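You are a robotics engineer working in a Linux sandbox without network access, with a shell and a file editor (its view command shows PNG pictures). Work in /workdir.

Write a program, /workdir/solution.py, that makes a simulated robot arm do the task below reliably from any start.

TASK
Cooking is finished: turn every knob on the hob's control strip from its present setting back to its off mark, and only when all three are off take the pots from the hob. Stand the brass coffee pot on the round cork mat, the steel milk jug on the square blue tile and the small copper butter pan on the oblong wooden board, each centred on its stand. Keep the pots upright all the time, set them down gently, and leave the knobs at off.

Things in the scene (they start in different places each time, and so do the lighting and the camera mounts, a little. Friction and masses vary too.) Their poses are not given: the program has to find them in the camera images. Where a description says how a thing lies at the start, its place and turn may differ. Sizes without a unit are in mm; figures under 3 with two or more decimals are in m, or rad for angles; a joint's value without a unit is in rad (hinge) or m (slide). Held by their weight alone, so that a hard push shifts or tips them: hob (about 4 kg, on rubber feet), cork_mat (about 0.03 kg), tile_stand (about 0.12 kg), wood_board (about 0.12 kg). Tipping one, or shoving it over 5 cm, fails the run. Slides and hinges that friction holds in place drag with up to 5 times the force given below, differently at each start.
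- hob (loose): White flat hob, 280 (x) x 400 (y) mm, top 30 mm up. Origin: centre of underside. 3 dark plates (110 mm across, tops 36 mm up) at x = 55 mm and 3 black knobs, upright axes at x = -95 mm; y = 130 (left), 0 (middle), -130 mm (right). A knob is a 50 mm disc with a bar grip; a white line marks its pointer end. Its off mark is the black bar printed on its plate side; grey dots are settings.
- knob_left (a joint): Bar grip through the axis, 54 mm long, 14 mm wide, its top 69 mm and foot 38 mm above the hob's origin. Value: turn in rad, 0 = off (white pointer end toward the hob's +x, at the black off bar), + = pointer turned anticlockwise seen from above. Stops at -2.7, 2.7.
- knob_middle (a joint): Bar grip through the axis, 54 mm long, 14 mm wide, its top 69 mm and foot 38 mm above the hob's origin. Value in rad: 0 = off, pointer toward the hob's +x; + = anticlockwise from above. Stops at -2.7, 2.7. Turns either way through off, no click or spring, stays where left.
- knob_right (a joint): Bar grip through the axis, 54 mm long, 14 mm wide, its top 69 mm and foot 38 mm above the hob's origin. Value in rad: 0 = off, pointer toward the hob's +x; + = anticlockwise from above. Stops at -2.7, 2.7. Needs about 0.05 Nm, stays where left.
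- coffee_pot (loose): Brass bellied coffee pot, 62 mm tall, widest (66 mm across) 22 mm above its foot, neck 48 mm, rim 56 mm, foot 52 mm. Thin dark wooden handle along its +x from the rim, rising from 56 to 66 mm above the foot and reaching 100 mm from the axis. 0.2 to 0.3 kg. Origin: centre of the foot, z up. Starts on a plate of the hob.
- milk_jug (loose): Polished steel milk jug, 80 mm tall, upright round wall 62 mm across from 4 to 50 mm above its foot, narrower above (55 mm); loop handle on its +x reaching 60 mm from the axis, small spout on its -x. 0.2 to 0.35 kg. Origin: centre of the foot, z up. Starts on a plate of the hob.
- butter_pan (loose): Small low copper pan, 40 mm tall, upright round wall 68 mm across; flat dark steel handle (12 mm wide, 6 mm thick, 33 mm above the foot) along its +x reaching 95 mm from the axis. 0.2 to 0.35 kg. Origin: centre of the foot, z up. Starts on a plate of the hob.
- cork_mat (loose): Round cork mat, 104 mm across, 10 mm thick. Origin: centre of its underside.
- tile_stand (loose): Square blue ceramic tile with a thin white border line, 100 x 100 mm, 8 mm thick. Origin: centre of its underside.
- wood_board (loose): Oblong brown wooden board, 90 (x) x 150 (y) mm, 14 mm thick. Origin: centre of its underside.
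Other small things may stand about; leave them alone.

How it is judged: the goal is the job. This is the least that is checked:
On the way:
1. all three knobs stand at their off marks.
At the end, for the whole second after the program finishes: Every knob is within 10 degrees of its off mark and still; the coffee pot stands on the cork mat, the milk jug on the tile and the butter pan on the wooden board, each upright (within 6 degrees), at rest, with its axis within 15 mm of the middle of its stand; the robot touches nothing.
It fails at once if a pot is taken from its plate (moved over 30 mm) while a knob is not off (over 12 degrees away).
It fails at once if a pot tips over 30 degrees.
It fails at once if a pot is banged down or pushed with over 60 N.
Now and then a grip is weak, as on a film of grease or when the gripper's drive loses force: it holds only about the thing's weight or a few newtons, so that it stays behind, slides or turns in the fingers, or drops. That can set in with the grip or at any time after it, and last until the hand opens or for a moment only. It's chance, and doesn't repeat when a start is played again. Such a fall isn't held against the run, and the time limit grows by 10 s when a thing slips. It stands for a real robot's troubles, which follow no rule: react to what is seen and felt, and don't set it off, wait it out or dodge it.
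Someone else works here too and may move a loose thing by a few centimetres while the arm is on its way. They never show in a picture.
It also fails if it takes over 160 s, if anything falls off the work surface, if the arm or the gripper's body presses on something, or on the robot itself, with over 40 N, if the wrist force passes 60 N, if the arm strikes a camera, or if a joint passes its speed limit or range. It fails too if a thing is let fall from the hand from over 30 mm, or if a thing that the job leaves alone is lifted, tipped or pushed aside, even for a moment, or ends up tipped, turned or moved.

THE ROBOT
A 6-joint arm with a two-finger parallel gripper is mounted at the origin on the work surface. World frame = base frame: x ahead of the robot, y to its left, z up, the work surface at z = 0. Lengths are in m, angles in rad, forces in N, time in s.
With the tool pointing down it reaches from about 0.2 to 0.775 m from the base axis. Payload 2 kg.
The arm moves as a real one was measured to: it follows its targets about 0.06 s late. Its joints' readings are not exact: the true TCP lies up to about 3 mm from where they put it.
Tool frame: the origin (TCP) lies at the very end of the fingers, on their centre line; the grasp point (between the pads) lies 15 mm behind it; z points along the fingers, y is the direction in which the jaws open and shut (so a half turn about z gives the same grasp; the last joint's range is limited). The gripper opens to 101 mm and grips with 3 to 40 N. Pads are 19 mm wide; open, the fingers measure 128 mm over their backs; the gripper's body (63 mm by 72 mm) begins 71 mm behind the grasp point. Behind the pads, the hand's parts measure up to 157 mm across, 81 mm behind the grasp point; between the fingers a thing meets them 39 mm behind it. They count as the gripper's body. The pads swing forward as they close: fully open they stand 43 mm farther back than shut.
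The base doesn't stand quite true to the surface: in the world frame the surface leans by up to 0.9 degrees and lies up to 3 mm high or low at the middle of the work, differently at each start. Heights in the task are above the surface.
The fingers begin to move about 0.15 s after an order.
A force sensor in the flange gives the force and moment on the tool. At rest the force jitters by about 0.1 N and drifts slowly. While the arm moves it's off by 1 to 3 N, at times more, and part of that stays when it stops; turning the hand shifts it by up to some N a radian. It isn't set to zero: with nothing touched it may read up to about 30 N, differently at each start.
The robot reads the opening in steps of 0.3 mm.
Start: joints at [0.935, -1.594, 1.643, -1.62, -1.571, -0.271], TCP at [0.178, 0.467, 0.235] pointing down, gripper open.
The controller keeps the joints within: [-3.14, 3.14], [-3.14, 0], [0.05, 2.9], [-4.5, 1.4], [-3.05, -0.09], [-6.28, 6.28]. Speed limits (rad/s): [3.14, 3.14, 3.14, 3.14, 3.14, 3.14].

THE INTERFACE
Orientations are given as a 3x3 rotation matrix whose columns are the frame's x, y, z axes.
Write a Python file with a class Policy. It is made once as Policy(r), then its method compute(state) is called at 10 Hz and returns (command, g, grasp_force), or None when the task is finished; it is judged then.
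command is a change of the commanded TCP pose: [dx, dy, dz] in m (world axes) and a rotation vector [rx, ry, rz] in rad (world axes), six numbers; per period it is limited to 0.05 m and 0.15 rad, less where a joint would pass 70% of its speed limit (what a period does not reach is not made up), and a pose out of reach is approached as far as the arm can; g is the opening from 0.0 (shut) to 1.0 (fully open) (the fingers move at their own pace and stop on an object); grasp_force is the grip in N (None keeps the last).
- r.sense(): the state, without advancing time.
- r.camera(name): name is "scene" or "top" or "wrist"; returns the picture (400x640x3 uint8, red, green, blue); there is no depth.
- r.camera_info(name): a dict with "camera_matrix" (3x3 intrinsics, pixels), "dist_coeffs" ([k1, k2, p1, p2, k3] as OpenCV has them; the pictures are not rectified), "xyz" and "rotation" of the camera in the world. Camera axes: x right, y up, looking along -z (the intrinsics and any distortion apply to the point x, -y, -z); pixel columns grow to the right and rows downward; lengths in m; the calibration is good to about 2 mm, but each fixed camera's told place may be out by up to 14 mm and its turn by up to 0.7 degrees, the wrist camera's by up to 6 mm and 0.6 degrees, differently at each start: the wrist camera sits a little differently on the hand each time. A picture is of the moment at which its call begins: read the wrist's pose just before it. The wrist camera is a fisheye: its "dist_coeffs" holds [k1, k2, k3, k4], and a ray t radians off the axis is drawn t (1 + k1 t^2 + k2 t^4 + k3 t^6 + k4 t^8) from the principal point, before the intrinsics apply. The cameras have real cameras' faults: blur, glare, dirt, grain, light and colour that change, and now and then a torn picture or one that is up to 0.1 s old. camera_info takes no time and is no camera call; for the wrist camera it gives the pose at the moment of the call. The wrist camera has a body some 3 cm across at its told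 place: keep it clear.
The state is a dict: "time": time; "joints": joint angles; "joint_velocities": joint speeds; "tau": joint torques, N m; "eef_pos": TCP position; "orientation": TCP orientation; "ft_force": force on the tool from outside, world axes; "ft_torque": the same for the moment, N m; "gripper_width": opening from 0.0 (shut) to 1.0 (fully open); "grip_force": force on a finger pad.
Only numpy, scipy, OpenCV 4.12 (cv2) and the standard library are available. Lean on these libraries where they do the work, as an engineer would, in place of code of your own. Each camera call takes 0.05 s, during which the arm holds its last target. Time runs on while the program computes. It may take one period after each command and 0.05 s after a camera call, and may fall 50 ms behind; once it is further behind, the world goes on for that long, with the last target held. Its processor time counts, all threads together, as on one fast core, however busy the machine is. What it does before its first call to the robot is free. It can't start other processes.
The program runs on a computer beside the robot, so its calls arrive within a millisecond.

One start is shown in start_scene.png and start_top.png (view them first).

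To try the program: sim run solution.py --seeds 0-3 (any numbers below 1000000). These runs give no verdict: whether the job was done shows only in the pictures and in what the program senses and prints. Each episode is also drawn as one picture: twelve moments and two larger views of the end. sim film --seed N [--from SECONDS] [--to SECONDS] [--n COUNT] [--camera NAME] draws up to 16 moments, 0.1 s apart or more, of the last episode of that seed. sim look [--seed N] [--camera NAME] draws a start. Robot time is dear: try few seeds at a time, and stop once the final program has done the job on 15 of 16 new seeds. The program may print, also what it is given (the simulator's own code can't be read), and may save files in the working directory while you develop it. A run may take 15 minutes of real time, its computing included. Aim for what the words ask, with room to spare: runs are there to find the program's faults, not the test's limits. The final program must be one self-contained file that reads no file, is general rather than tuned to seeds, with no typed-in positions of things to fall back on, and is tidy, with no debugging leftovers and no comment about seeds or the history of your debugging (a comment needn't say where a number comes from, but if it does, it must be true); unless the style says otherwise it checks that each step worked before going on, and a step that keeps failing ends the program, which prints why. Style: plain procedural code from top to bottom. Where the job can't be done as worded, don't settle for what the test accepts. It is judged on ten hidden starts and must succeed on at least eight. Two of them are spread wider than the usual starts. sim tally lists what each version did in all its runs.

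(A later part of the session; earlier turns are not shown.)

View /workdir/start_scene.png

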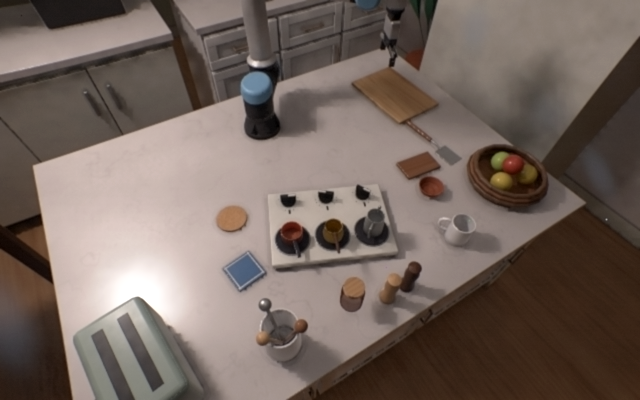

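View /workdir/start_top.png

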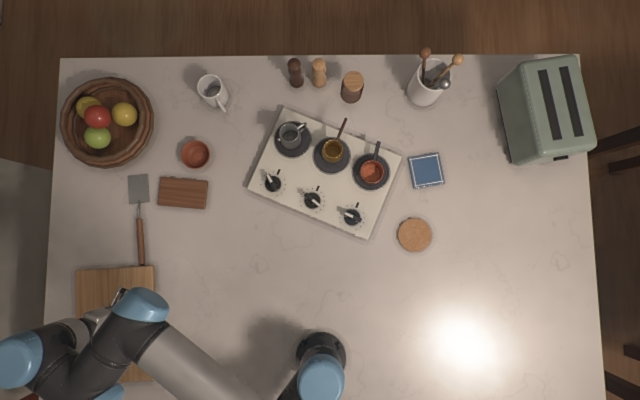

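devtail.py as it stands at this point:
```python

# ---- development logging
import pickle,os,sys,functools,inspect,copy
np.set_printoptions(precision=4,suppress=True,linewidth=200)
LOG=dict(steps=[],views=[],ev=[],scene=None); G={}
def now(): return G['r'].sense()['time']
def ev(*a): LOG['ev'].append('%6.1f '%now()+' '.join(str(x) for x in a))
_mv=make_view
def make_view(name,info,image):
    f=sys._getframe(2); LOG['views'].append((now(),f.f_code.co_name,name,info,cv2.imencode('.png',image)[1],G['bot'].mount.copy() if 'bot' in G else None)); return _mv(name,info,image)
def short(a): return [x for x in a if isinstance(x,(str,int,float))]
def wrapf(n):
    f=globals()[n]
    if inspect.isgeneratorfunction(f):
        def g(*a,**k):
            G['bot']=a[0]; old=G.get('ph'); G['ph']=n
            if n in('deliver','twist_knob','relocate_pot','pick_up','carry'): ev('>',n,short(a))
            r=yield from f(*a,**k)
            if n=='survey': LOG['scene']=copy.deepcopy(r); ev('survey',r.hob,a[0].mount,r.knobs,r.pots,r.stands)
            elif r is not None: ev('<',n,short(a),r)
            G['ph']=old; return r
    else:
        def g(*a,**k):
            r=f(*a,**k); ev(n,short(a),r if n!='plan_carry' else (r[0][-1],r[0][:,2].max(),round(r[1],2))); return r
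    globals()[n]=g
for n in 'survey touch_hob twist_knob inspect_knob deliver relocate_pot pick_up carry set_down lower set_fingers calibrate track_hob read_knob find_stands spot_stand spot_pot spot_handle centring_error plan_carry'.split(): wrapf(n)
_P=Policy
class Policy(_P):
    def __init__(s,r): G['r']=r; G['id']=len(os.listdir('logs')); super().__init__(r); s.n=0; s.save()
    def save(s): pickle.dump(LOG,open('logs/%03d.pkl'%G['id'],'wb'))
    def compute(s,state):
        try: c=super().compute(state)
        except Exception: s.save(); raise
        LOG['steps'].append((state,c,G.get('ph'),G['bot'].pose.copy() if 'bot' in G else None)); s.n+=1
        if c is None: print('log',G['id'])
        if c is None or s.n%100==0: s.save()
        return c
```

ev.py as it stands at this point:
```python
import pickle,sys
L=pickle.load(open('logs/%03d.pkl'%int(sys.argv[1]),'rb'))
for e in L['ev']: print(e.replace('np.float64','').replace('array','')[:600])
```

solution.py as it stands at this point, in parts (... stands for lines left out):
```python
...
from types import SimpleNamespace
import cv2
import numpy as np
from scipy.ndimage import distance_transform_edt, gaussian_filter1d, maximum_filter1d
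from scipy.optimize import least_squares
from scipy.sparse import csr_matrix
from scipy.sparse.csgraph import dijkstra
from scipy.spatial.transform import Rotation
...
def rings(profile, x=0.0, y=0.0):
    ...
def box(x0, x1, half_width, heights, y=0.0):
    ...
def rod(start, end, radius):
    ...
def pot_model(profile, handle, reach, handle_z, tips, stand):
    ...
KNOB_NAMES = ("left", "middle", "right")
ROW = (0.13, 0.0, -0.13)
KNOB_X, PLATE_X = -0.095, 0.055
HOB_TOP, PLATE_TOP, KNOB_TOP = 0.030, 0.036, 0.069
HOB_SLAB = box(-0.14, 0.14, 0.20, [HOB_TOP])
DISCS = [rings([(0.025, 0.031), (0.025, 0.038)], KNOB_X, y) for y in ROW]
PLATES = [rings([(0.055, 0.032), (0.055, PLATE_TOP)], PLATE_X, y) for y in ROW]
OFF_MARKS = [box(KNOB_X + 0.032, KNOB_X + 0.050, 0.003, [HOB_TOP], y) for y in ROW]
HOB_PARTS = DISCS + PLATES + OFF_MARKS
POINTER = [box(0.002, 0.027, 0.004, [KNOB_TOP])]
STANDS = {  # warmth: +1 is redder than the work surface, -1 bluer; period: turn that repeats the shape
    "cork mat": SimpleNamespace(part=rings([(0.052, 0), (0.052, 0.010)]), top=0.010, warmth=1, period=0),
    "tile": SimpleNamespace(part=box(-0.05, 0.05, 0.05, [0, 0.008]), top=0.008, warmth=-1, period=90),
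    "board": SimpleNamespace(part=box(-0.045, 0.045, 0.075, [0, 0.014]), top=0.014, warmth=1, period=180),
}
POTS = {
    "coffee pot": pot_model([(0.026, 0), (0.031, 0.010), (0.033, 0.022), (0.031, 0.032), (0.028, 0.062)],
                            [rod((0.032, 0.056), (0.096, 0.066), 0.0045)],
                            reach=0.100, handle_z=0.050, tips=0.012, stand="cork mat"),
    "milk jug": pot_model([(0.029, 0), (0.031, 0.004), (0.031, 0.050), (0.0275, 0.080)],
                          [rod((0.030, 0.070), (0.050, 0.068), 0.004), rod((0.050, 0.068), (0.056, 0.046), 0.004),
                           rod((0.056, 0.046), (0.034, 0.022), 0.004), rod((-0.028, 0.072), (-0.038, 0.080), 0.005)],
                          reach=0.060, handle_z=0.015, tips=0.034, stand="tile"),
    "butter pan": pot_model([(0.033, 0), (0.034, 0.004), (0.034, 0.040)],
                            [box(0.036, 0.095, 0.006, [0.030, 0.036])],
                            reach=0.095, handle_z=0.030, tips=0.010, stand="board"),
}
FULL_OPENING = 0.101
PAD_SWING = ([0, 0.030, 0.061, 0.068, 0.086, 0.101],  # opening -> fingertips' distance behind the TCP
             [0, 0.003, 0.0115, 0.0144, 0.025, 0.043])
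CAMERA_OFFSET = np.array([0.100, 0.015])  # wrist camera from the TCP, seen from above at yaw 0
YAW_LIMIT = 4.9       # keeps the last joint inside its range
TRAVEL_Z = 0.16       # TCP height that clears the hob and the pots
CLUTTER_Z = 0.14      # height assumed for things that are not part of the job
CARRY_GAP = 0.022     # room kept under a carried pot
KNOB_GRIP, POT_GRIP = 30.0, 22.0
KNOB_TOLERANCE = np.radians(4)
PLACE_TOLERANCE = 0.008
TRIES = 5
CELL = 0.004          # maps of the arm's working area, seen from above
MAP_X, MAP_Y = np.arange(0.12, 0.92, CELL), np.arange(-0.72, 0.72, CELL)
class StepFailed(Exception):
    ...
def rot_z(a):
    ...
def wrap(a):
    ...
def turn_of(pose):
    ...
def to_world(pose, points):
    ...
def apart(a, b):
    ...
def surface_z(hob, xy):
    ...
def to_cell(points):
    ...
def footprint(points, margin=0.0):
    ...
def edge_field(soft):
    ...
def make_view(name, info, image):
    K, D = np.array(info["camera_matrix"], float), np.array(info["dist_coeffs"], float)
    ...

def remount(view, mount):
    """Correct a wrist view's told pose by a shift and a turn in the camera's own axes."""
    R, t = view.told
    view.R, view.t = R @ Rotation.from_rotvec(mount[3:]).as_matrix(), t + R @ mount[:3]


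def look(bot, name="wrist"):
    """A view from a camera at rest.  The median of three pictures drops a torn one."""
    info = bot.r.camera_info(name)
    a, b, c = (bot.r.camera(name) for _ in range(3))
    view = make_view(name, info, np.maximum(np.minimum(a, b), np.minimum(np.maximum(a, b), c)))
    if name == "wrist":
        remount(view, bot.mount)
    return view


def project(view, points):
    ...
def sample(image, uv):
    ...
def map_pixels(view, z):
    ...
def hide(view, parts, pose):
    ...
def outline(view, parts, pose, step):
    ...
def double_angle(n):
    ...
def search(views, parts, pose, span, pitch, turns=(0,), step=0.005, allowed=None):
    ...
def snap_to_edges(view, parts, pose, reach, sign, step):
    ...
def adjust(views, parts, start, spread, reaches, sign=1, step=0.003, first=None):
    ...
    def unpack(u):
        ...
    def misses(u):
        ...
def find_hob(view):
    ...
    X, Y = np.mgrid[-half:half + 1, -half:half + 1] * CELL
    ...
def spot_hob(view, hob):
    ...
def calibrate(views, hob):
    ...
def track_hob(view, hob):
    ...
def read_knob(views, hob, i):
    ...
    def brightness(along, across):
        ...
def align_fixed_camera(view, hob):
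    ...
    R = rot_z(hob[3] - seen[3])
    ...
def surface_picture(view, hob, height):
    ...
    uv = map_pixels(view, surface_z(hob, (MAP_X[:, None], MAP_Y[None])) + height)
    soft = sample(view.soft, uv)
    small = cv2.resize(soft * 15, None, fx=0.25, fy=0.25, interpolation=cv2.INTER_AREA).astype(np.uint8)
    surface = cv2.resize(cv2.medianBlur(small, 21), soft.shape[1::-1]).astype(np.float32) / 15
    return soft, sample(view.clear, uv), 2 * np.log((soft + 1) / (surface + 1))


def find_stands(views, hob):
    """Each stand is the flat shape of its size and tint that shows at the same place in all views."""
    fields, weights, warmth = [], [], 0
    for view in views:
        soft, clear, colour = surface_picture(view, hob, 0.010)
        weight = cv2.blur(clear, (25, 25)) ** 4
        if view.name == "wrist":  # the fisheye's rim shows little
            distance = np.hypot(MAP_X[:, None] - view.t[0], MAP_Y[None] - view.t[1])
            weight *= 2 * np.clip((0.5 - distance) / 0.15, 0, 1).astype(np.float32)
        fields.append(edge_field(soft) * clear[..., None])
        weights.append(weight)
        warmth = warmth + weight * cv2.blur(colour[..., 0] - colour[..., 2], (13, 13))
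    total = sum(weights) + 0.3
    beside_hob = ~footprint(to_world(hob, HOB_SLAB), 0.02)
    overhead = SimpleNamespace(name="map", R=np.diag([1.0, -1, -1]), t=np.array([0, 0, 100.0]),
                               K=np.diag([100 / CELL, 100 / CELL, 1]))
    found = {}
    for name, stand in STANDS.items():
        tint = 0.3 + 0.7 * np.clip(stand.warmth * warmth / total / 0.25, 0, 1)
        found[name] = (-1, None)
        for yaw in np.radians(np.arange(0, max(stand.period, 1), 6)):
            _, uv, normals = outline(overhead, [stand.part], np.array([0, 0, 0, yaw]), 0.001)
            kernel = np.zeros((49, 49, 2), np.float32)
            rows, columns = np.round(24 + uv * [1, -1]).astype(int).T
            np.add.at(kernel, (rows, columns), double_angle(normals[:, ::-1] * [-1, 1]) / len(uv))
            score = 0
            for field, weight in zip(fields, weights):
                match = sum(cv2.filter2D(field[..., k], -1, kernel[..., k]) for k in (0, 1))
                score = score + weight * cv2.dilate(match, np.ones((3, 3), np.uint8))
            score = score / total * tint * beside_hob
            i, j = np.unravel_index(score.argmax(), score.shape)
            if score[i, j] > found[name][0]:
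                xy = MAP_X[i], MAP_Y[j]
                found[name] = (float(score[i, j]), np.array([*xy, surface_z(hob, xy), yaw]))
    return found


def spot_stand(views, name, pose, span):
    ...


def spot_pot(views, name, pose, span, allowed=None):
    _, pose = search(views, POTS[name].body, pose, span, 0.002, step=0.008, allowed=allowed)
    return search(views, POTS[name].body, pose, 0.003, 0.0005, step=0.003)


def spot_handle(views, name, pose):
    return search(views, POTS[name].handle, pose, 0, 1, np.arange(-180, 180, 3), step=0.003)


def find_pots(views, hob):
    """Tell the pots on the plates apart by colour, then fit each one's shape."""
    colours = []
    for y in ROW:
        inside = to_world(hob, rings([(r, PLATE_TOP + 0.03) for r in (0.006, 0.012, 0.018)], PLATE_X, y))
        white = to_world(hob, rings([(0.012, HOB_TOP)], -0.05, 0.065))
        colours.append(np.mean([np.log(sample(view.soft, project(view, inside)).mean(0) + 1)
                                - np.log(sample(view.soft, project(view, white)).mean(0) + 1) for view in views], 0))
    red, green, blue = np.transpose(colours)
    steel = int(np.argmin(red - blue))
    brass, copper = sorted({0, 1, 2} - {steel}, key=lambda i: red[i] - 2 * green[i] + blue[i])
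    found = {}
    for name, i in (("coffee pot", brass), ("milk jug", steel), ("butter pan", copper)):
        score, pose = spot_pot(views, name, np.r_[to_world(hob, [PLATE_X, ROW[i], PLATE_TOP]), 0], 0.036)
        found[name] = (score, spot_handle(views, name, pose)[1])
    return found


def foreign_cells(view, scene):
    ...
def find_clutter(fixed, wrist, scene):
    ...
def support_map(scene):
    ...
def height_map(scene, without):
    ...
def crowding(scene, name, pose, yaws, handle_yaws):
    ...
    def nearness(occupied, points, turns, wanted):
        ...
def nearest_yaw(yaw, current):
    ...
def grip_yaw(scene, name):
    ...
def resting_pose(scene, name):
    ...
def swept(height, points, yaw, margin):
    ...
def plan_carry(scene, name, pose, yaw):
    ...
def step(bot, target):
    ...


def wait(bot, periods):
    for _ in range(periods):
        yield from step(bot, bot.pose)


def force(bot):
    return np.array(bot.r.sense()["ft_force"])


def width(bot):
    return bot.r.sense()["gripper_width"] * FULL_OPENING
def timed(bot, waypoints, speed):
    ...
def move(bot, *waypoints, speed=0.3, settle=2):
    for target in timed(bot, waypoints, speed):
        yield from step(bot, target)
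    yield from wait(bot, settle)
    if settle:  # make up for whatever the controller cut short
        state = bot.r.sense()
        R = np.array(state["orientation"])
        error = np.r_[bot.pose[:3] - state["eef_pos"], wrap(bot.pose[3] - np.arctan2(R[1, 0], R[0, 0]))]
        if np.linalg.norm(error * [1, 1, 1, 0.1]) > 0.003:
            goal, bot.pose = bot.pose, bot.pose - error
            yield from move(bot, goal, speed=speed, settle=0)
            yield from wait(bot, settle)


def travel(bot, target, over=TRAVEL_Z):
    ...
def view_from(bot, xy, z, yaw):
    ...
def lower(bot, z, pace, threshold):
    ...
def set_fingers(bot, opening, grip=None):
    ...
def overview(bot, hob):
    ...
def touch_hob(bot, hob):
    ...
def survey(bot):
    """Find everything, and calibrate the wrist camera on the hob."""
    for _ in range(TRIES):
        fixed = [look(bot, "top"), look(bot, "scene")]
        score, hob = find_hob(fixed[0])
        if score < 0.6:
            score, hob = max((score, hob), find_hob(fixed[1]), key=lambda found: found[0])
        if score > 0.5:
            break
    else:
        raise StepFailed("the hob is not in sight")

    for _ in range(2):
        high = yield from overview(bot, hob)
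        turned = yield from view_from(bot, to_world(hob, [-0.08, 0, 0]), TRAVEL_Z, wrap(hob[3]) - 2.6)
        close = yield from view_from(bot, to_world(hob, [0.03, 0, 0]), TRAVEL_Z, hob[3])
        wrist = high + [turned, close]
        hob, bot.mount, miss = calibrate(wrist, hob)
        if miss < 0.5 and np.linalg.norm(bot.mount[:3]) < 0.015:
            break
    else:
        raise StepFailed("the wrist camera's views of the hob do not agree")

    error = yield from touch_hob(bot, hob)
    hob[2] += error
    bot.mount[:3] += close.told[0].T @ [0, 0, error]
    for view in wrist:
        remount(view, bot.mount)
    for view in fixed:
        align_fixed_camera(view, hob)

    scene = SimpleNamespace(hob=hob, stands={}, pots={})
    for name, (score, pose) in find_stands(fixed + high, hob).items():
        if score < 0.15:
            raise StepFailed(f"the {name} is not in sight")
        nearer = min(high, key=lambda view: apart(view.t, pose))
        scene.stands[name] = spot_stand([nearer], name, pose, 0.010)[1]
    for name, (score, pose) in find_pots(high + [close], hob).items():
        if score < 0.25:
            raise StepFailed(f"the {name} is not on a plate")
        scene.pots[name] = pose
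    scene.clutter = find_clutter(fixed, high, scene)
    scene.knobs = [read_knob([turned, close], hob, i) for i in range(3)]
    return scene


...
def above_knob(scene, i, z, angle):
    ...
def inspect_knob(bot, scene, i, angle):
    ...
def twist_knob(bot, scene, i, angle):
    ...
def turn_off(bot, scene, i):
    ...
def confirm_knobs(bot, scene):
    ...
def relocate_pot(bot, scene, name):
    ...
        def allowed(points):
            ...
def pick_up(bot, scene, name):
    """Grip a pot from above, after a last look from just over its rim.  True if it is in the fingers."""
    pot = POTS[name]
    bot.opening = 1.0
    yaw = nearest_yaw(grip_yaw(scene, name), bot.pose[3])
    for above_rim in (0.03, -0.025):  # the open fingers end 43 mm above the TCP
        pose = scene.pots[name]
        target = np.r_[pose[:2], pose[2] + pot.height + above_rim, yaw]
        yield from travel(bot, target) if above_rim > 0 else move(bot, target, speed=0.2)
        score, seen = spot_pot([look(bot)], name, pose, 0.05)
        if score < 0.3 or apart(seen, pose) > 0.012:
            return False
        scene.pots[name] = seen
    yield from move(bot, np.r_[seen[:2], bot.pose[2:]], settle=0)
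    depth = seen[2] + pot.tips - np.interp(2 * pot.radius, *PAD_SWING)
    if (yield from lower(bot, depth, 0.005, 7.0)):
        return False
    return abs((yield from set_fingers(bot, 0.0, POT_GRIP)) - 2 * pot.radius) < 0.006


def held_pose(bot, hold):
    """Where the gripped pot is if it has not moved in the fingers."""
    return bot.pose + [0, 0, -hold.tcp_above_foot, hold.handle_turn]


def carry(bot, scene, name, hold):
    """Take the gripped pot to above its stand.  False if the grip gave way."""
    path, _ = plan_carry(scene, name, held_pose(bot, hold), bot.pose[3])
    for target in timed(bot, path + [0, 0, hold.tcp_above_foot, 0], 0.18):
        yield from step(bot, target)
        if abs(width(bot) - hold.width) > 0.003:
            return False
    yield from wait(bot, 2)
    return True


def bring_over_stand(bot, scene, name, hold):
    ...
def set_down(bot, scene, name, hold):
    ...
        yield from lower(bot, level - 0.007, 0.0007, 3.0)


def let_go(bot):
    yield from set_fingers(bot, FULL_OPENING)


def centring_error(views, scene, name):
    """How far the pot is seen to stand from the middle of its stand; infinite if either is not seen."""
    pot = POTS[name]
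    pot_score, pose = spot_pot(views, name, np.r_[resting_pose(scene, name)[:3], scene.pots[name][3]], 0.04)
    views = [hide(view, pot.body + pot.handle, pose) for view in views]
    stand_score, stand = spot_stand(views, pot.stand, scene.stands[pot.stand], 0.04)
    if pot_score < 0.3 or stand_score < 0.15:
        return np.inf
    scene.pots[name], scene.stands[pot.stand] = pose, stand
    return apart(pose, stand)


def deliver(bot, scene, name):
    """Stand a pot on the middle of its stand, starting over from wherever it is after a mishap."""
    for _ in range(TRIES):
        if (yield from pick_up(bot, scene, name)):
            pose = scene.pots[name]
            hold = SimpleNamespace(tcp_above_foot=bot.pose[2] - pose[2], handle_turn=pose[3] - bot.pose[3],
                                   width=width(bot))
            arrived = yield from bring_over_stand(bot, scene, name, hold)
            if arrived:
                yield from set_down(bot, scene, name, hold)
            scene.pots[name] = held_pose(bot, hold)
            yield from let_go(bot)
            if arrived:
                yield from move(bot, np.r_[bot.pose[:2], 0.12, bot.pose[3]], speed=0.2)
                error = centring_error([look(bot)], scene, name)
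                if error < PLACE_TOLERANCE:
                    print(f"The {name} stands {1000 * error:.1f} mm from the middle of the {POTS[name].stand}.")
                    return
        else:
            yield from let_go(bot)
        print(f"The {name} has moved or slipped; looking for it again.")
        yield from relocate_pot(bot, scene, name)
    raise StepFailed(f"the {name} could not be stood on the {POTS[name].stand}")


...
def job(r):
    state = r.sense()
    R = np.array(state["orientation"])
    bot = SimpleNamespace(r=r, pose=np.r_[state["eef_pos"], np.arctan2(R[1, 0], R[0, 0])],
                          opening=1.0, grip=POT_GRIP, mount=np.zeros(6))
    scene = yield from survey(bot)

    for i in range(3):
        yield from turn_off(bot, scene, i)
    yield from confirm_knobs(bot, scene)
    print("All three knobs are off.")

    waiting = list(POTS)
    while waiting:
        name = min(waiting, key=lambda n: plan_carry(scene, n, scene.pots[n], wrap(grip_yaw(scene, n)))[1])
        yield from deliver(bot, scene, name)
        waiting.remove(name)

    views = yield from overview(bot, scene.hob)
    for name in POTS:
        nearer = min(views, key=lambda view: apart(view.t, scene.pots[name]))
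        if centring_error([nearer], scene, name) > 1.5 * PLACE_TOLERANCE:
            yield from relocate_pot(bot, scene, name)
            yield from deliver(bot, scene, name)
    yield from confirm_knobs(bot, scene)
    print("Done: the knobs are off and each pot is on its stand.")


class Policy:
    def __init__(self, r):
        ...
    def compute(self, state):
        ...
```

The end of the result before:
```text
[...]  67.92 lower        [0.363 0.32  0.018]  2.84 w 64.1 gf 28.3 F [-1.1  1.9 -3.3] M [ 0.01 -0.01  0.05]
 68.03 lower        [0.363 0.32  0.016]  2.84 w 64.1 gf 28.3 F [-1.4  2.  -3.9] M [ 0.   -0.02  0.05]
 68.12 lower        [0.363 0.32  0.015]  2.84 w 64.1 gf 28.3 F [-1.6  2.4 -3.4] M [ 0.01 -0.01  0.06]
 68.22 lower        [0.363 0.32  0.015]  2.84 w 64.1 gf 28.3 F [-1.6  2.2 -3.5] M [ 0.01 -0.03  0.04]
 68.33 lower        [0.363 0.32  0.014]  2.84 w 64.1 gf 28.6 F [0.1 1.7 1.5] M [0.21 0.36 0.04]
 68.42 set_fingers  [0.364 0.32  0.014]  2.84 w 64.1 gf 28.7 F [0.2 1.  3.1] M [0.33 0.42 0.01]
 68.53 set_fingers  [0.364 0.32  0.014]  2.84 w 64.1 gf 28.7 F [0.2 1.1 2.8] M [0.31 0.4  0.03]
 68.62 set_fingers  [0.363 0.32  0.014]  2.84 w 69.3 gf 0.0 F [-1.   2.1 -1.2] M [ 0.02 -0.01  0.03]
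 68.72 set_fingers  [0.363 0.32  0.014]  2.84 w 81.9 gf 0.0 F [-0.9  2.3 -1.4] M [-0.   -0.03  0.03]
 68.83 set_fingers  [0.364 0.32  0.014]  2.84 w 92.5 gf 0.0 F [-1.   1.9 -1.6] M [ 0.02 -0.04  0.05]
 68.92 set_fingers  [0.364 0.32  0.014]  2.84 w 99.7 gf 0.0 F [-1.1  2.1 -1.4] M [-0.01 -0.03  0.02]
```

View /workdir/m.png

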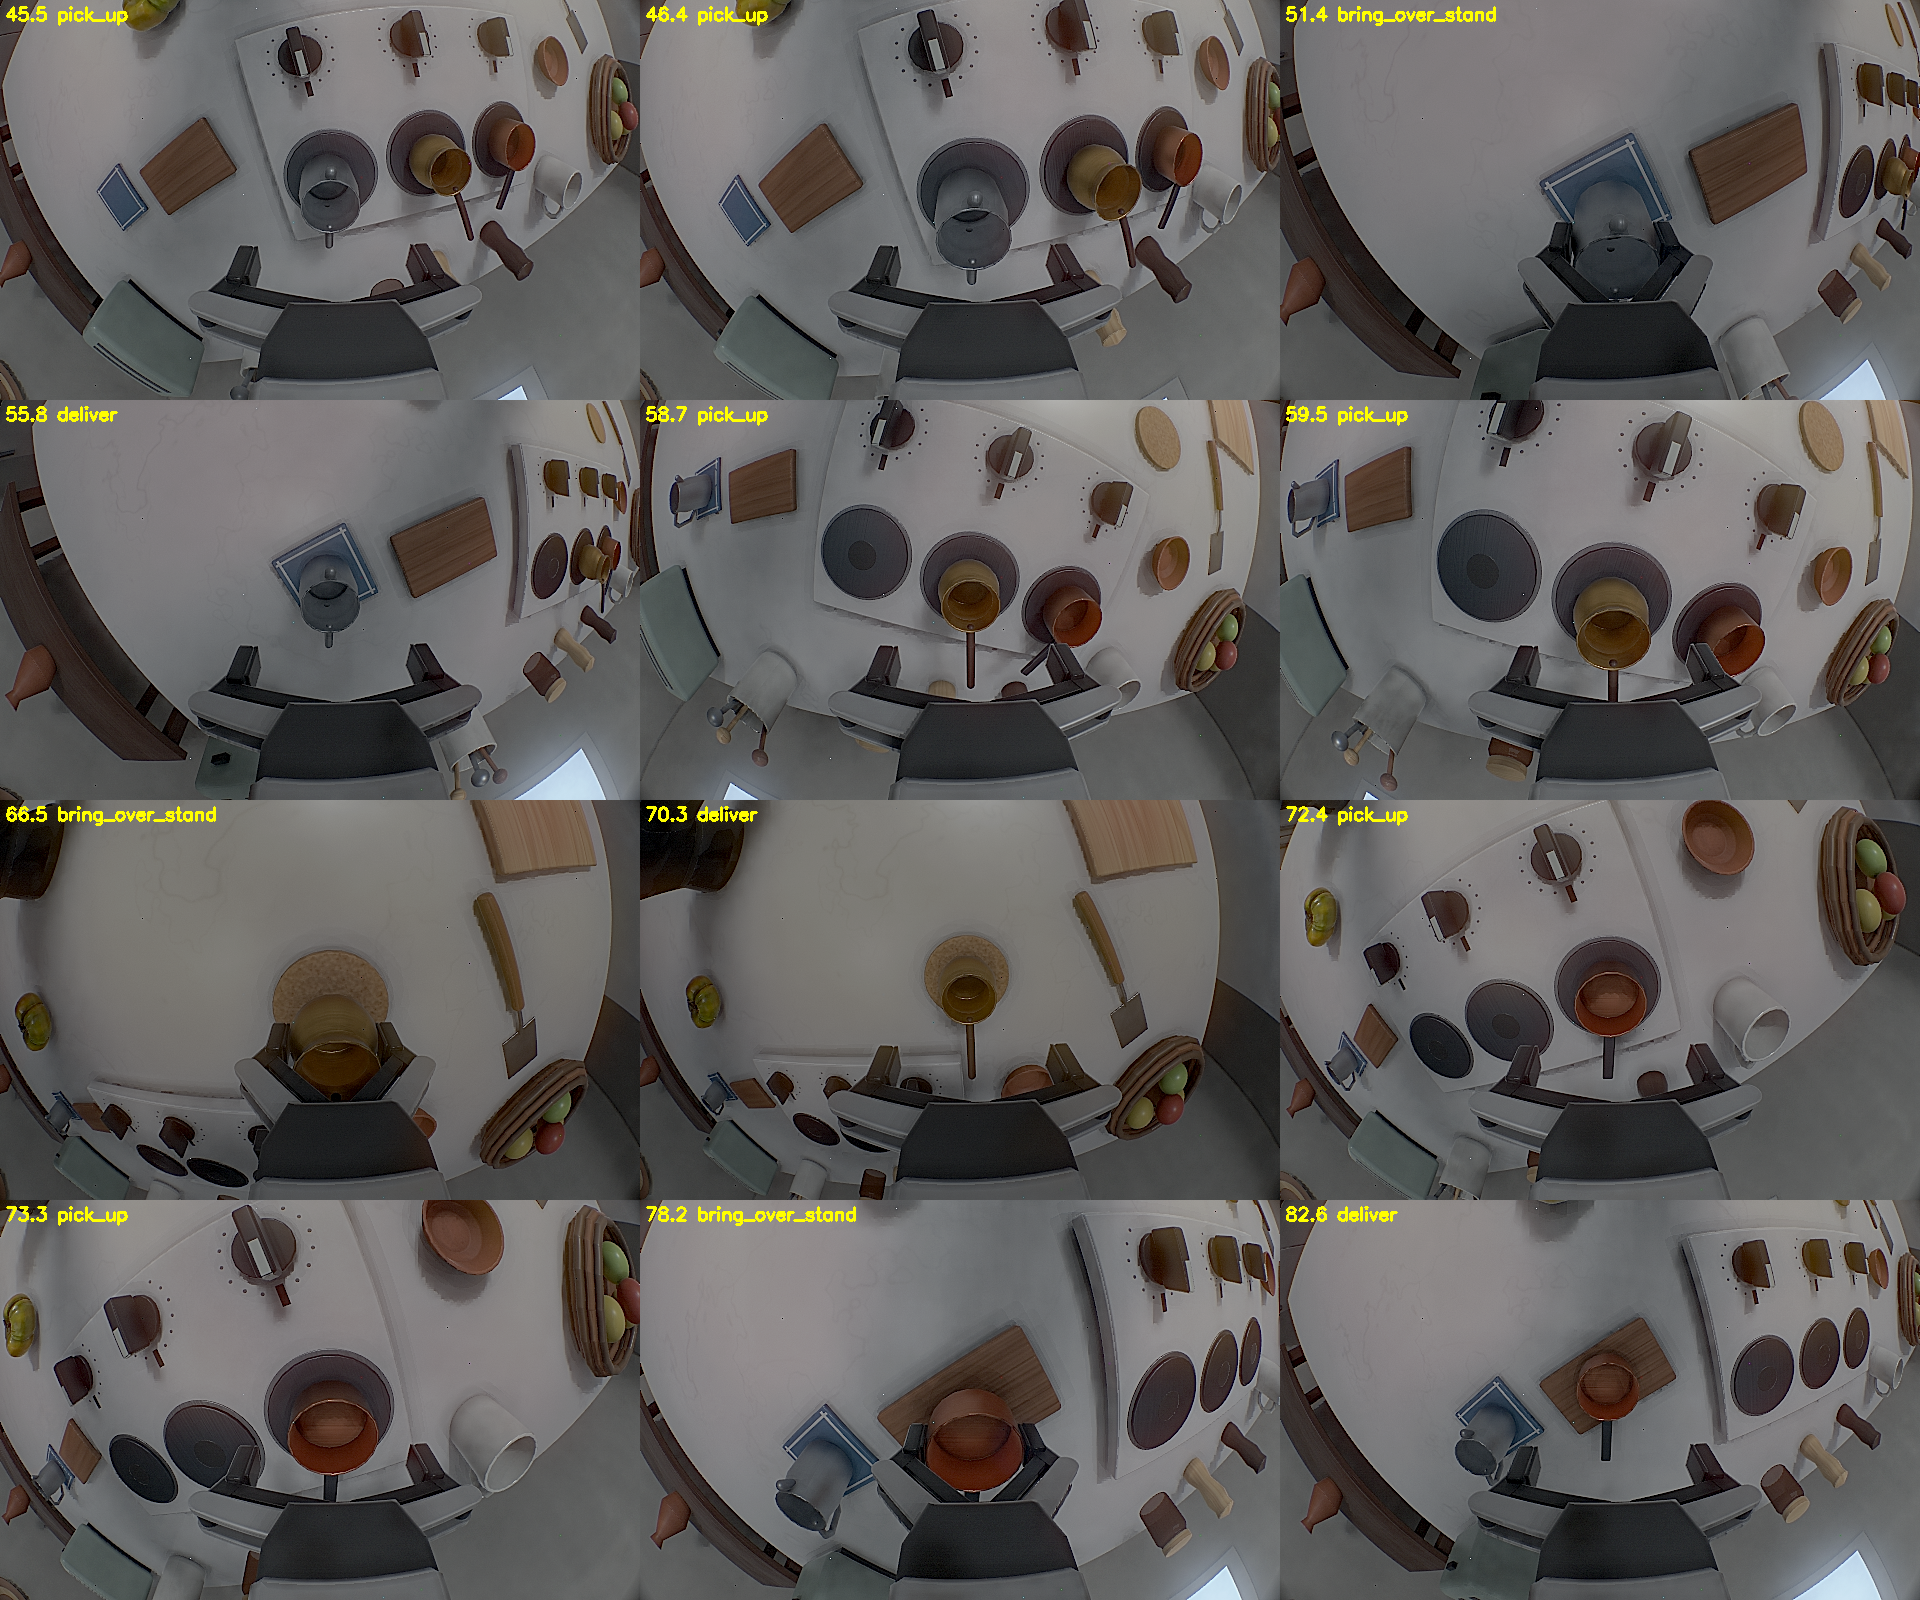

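```bash
cd /workdir; python3 - <<'E'
s=open('solution.py').read()
s=s.replace('''def look(bot, name="wrist"):
    """A view from a camera at rest.  The median of three pictures drops a torn one."""
    info = bot.r.camera_info(name)
    a, b, c = (bot.r.camera(name) for _ in range(3))
    view = make_view(name, info, np.maximum(np.minimum(a, b), np.minimum(np.maximum(a, b), c)))
''','''def look(bot, name="wrist", glance=False):
    """A view from one picture for a glance, otherwise from the median of three, which drops a torn one."""
    info = bot.r.camera_info(name)
    image = bot.r.camera(name)
    if not glance:
        b, c = bot.r.camera(name), bot.r.camera(name)
        image = np.maximum(np.minimum(image, b), np.minimum(np.maximum(image, b), c))
    view = make_view(name, info, image)
''')
s=s.replace('''def force(bot):''','''def tool_pose(r):
    state = r.sense()
    R = np.array(state["orientation"])
    return np.r_[state["eef_pos"], np.arctan2(R[1, 0], R[0, 0])]


def force(bot):''')
s=s.replace('''        state = bot.r.sense()
        R = np.array(state["orientation"])
        error = np.r_[bot.pose[:3] - state["eef_pos"], wrap(bot.pose[3] - np.arctan2(R[1, 0], R[0, 0]))]
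''','''        error = bot.pose - tool_pose(bot.r)
        error[3] = wrap(error[3])
''')
s=s.replace('''    state = r.sense()
    R = np.array(state["orientation"])
    bot = SimpleNamespace(r=r, pose=np.r_[state["eef_pos"], np.arctan2(R[1, 0], R[0, 0])],
                          opening=1.0, grip=POT_GRIP, mount=np.zeros(6))
''','''    bot = SimpleNamespace(r=r, pose=tool_pose(r), opening=1.0, grip=POT_GRIP, mount=np.zeros(6))
''')
a=s.index('def held_pose'); b=s.index('def centring_error')
s=s[:a]+'''def held_pose(tool, hold):
    """Where the gripped pot is if it has not moved in the fingers."""
    return tool + [0, 0, -hold.tcp_above_foot, hold.handle_turn]


def feels_firm(bot, hold):
    return abs(width(bot) - hold.width) < 0.002 and bot.r.sense()["grip_force"] > 0.5 * POT_GRIP


def seen_shift(bot, name, hold):
    """How far the pot appears to have shifted in the fingers; infinite if it is not seen there."""
    pose = held_pose(tool_pose(bot.r), hold)
    view = look(bot, glance=True)
    still, _ = search([view], POTS[name].body, pose, 0.002, 0.001)
    score, seen = search([view], POTS[name].body, pose, 0.020, 0.002, step=0.008)
    if still > max(0.75 * score, 0.15):
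        return 0.0
    return apart(seen, pose) if score > 0.25 else np.inf


def looks_firm(bot, name, hold):
    return any(seen_shift(bot, name, hold) < 0.004 for _ in range(2))


def carry(bot, scene, name, hold):
    """Take the gripped pot to above its stand.  If the grip gives way, put it down and return False."""
    start = held_pose(bot.pose, hold)
    path = plan_carry(scene, name, start, bot.pose[3])[0] + [0, 0, hold.tcp_above_foot, 0]
    lift = np.r_[bot.pose[:2], max(bot.pose[2], min(path[0, 2], bot.pose[2] + CARRY_GAP)), bot.pose[3]]
    for waypoints, speed in (([lift], 0.08), (path, 0.18)):
        targets = timed(bot, waypoints, speed)
        for n, target in enumerate(targets[1:] if False else targets):
            yield from step(bot, target)
            glance = (len(targets) - 1 - n) % 2 == 0
            if not feels_firm(bot, hold) or (glance and not looks_firm(bot, name, hold)):
                yield from put_down_nearby(bot, scene, name, hold, path)
                return False
    yield from wait(bot, 2)
    return True


def put_down_nearby(bot, scene, name, hold, path):
    """Stand a slipping pot on the nearest flat place along its path, unless it has left the fingers."""
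    yield from wait(bot, 1)
    pot, support = POTS[name], support_map(scene)
    height = height_map(scene, name)

    def level_under(point):
        cells = footprint(rings([(pot.radius - 0.004, 0)], *point[:2]))
        return support[cells].min() if height[cells].max() - support[cells].min() < 0.007 else None

    here = np.linalg.norm((path - bot.pose)[:, :2], axis=1).argmin()
    if level_under(bot.pose) is None and seen_shift(bot, name, hold) < 0.012:
        flat = [k for k in range(len(path)) if level_under(path[k]) is not None]
        there = min(flat, key=lambda k: abs(k - here), default=here)
        way = path[np.linspace(here, there, abs(there - here) + 1).astype(int)]
        for target in timed(bot, way, 0.08):
            if width(bot) < pot.radius:
                break
            yield from step(bot, target)
    if width(bot) > pot.radius:
        ground = height[footprint(rings([(pot.radius + 0.016, 0)], *bot.pose[:2]))].max()
        foot = max(level_under(bot.pose) or 0, ground - pot.tips + 0.006) + surface_z(scene.hob, bot.pose)
        yield from lower(bot, foot + hold.tcp_above_foot, 0.0015, 3.5)


def bring_over_stand(bot, scene, name, hold):
    """Carry the pot until it is seen to hang over the middle of its stand.  False if the grip gave way."""
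    pot = POTS[name]
    if not (yield from carry(bot, scene, name, hold)):
        return False
    for _ in range(TRIES):
        view = hide(look(bot), pot.body + pot.handle, held_pose(bot.pose, hold))
        score, seen = spot_stand([view], pot.stand, scene.stands[pot.stand], 0.06)
        if score < 0.15:
            yield from move(bot, bot.pose + [0, 0, 0.03, 0], speed=0.15)
            continue
        scene.stands[pot.stand] = seen
        if apart(seen, bot.pose) < 0.010:
            yield from move(bot, np.r_[seen[:2], bot.pose[2:]], settle=0)
            return True
        if not (yield from carry(bot, scene, name, hold)):
            return False
    raise StepFailed(f"the {pot.stand} is not to be seen under the {name}")


def set_down(bot, scene, name, hold):
    """Lower the pot until it is felt to stand."""
    level = resting_pose(scene, name)[2] + hold.tcp_above_foot
    if bot.pose[2] > level + 0.03:
        yield from move(bot, np.r_[bot.pose[:2], level + 0.025, bot.pose[3]], speed=0.12, settle=1)
    if not (yield from lower(bot, level + 0.007, 0.0015, 4.0)):
        yield from lower(bot, level - 0.007, 0.0007, 3.0)


'''.replace("targets[1:] if False else targets","targets")+s[b:]
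s=s.replace("held_pose(bot, hold)","held_pose(bot.pose, hold)").replace("yield from let_go(bot)","yield from set_fingers(bot, FULL_OPENING)")
s=s.replace('''    return abs((yield from set_fingers(bot, 0.0, POT_GRIP)) - 2 * pot.radius) < 0.006''','''    yield from set_fingers(bot, 2 * pot.radius + 0.008)
    return abs((yield from set_fingers(bot, 0.0, POT_GRIP)) - 2 * pot.radius) < 0.006''')
open('solution.py','w').write(s)
s=open('devtail.py').read()
s=s.replace("centring_error plan_carry'","centring_error plan_carry put_down_nearby'").replace("'pick_up','carry')","'pick_up','carry','put_down_nearby')")
s=s.replace("_P=Policy","""_ss=seen_shift; _se=search; SC=[]
def search(*a,**k):
    r=_se(*a,**k); SC.append(r[0]); return r
def seen_shift(bot,name,hold):
    r=_ss(bot,name,hold); ev('shift',name,'%.4f still %.2f best %.2f'%(r,SC[-2],SC[-1])); return r
_P=Policy""")
open('devtail.py','w').write(s)
E
cat solution.py devtail.py > dev.py; for s in 14 30 36; do sim run dev.py --seeds $s; done
```

```text
seed 14: ran (95.51 s, 6.36 s of it while the program computed)
  peaks (forces smoothed over 0.04 s; joint_speed as a share of its limit): {'wrist_N': 11.68, 'joint_speed': 0.5}
  printed:
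    All three knobs are off.
    The coffee pot stands 1.6 mm from the middle of the cork mat.
    The milk jug stands 0.7 mm from the middle of the tile.
    The butter pan stands 5.2 mm from the middle of the board.
    Done: the knobs are off and each pot is on its stand.
    log 1
seed 14 drawn, picture: /workdir/pics/film_6_14.png
1 run
seed 30: ran (94.69 s, 6.64 s of it while the program computed)
  peaks (forces smoothed over 0.04 s; joint_speed as a share of its limit): {'wrist_N': 12.54, 'joint_speed': 0.51}
  printed:
    All three knobs are off.
    The coffee pot stands 2.2 mm from the middle of the cork mat.
    The butter pan stands 0.7 mm from the middle of the board.
    The milk jug stands 1.1 mm from the middle of the tile.
    Done: the knobs are off and each pot is on its stand.
    log 2
seed 30 drawn, picture: /workdir/pics/film_7_30.png
1 run
seed 36: ran (97.41 s, 6.51 s of it while the program computed)
  peaks (forces smoothed over 0.04 s; joint_speed as a share of its limit): {'wrist_N': 15.93, 'joint_speed': 0.49}
  printed:
    All three knobs are off.
    The coffee pot stands 0.7 mm from the middle of the cork mat.
    The milk jug stands 0.5 mm from the middle of the tile.
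    The butter pan stands 1.6 mm from the middle of the board.
    Done: the knobs are off and each pot is on its stand.
    log 3
seed 36 drawn, picture: /workdir/pics/film_8_36.png
1 run
```

```bash
cd /workdir; cat > sm.py <<'E'
import pickle,sys,re,numpy as np
for k in sys.argv[1:]:
    L=pickle.load(open('logs/%03d.pkl'%int(k),'rb')); E=[e.replace('np.float64','').replace('array','') for e in L['ev']]
    print('== log',k,'end %.0f'%L['steps'][-1][0]['time'])
    def sc(key): return [float(re.search(r'\] \(\(?(-?[\d.]+)',e).group(1)) for e in E if key in e]
    print(' calib',[e[-22:-14] for e in E if 'calibrate' in e],'touch',[e.split()[-1][:7] for e in E if 'touch_hob' in e],'stands',[x[:4] for e in E if 'find_stands' in e for x in re.findall(r"': \(([\d.]+)",e)])
    print(' min pot %.2f stand %.2f handles'%(min(sc('spot_pot')),min(sc('spot_stand'))),np.round(sc('spot_handle'),2),'knobs',[('None' if 'None' in e else round(np.degrees(float(e.split()[-1].strip('()'))),1)) for e in E if 'read_knob' in e][-3:],'twists',sum('> twist' in e for e in E),'None',sum(e.endswith('None') for e in E))
    print(' centring',[round(1e3*float(e.split()[-1]),1) for e in E if 'centring' in e],'contacts',[round(float(e.split()[-1])) for e in E if '< lower' in e and float(e.split()[-1])>0], 'maxz',[re.findall(r'\((0\.\d+)\)',e)[-2:][0][:5] for i,e in enumerate(E) if 'plan_carry' in e and '> carry' in E[i-1]])
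    for n in ('coffee','milk','butter'):
        S=np.array([[float(e.split()[i]) for i in (-5,-3,-1)] for e in E if ' shift '+n in e])
        if len(S): print('  ',n,len(S),'still min/med %.2f %.2f'%(S[:,1].min(),np.median(S[:,1])),'ratio min %.2f'%(S[:,1]/S[:,2]).min(),'flags',(S[:,0]>.004).sum())
    for e in E:
        if 'relocate' in e or 'put_down' in e or 'False' in e: print('  ',e)
E
python3 sm.py 1 2 3; python3 ev.py 1 | grep -E "butter|board" | grep -v shift|cut -c1-200; python3 - <<'E'
import cv2,numpy as np
cv2.imwrite('m.png',np.vstack([cv2.imread('pics/film_%s.png'%f)[675:] for f in ('6_14','7_30','8_36')]))
E
```

View /workdir/m.png

```text
== log 1 end 94
 calib [' (0.2522'] touch ['8.32254'] stands ['0.72', '0.59', '0.67']
 min pot 0.52 stand 0.33 handles [0.58 0.17 0.57] knobs [np.float64(-0.4), np.float64(-0.2), np.float64(0.8)] twists 3 None 0
 centring [1.6, 0.7, 5.2, 1.1, 1.0, 1.8] contacts [12, 13, 5, 4] maxz ['0.058', '0.093', '0.060']
   coffee 14 still min/med 0.19 0.21 ratio min 0.87 flags 0
   milk 21 still min/med 0.23 0.26 ratio min 0.90 flags 0
   butter 20 still min/med 0.30 0.33 ratio min 0.91 flags 0
== log 2 end 93
 calib ['(0.25216'] touch ['0.00079'] stands ['0.77', '0.58', '0.69']
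 min pot 0.49 stand 0.34 handles [0.51 0.15 0.49] knobs [np.float64(-0.3), np.float64(-0.0), np.float64(0.5)] twists 3 None 0
 centring [2.2, 0.7, 1.1, 3.2, 1.8, 1.4] contacts [14, 6, 6, 6] maxz ['0.059', '0.060', '0.159']
   coffee 16 still min/med 0.18 0.20 ratio min 0.90 flags 0
   milk 19 still min/med 0.23 0.25 ratio min 0.92 flags 0
   butter 16 still min/med 0.32 0.34 ratio min 0.95 flags 0
== log 3 end 96
 calib ['(0.25801'] touch ['0.00170'] stands ['0.80', '0.74', '0.77']
 min pot 0.33 stand 0.42 handles [0.58 0.17 0.6 ] knobs [np.float64(-0.4), np.float64(-0.1), np.float64(1.9)] twists 3 None 0
 centring [0.7, 0.5, 1.6, 0.7, 3.0, 1.8] contacts [16, 12, 5, 6] maxz ['0.057', '0.059', '0.058']
   coffee 17 still min/med 0.20 0.22 ratio min 0.84 flags 0
   milk 29 still min/med 0.21 0.25 ratio min 1.04 flags 0
   butter 18 still min/med 0.38 0.40 ratio min 1.05 flags 0
  17.2 find_stands [] {'cork mat': (0.725552499294281, ([ 0.424 ,  0.336 , -0.0019,  0.    ])), 'tile': (0.5920421481132507, ([ 0.496 , -0.408 ,  0.0044,  1.3614])), 'board': (0.6746901869773865, ([ 0
  17.2 spot_stand ['board', 0.01] (0.790010941539769, ([ 0.5565,  0.343 , -0.0019,  0.1745]))
  17.5 spot_pot ['butter pan', 0.036] (0.6480134909235477, ([ 0.6735, -0.1493,  0.0383,  0.    ]))
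  17.6 spot_handle ['butter pan'] (0.5749875780424911, ([ 0.6735, -0.1493,  0.0383,  0.6807]))
  17.7 survey [ 0.6024 -0.0229  0.0012  0.1234 -0.0085 -0.0004] [-0.0014 -0.0014  0.0005  0.0013  0.0008  0.006 ] [(1.731686562796046), (-1.415505724970352), (1.9114400642029388)] {'coffee pot': ([0.6
  42.7 plan_carry ['butter pan', (-2.4609142453120043)] (([ 0.5565,  0.343 ,  0.0341, -3.159 ]), (0.0928453063088754), (1.94))
  57.0 plan_carry ['butter pan', (-2.4609142453120043)] (([ 0.5565,  0.343 ,  0.0341, -3.159 ]), (0.0928453063088754), (1.94))
  72.5 plan_carry ['butter pan', (-2.4609142453120043)] (([ 0.5565,  0.343 ,  0.0341, -2.81  ]), (0.06031532962494392), (0.74))
  72.5 > deliver ['butter pan']
  72.5 > pick_up ['butter pan']
  74.5 spot_pot ['butter pan', 0.05] (0.6340873522002862, ([ 0.673 , -0.1488,  0.0383,  0.6807]))
  75.3 spot_pot ['butter pan', 0.05] (0.5871716139652738, ([ 0.6735, -0.1483,  0.0383,  0.6807]))
  77.0 < pick_up ['butter pan'] True
  77.0 > carry ['butter pan']
  77.2 plan_carry ['butter pan', (-2.4609142453120043)] (([ 0.5565,  0.343 ,  0.0341, -2.81  ]), (0.060306822208081735), (0.74))
  82.3 < carry ['butter pan'] True
  82.7 spot_stand ['board', 0.06] (0.3337781860805323, ([ 0.5575,  0.345 , -0.0019,  0.1745]))
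  86.9 spot_pot ['butter pan', 0.04] (0.611541139928732, ([0.557 , 0.344 , 0.0121, 0.3316]))
  87.0 spot_stand ['board', 0.04] (0.5498808738583252, ([ 0.552 ,  0.3425, -0.0019,  0.1745]))
  87.0 centring_error ['butter pan'] 0.005220153254455386
  92.4 spot_pot ['butter pan', 0.04] (0.5176839240240881, ([0.558 , 0.3445, 0.0121, 0.3316]))
  92.5 spot_stand ['board', 0.04] (0.6100756318274384, ([ 0.5565,  0.3435, -0.0019,  0.1571]))
  92.5 centring_error ['butter pan'] 0.0018027756377320425
```

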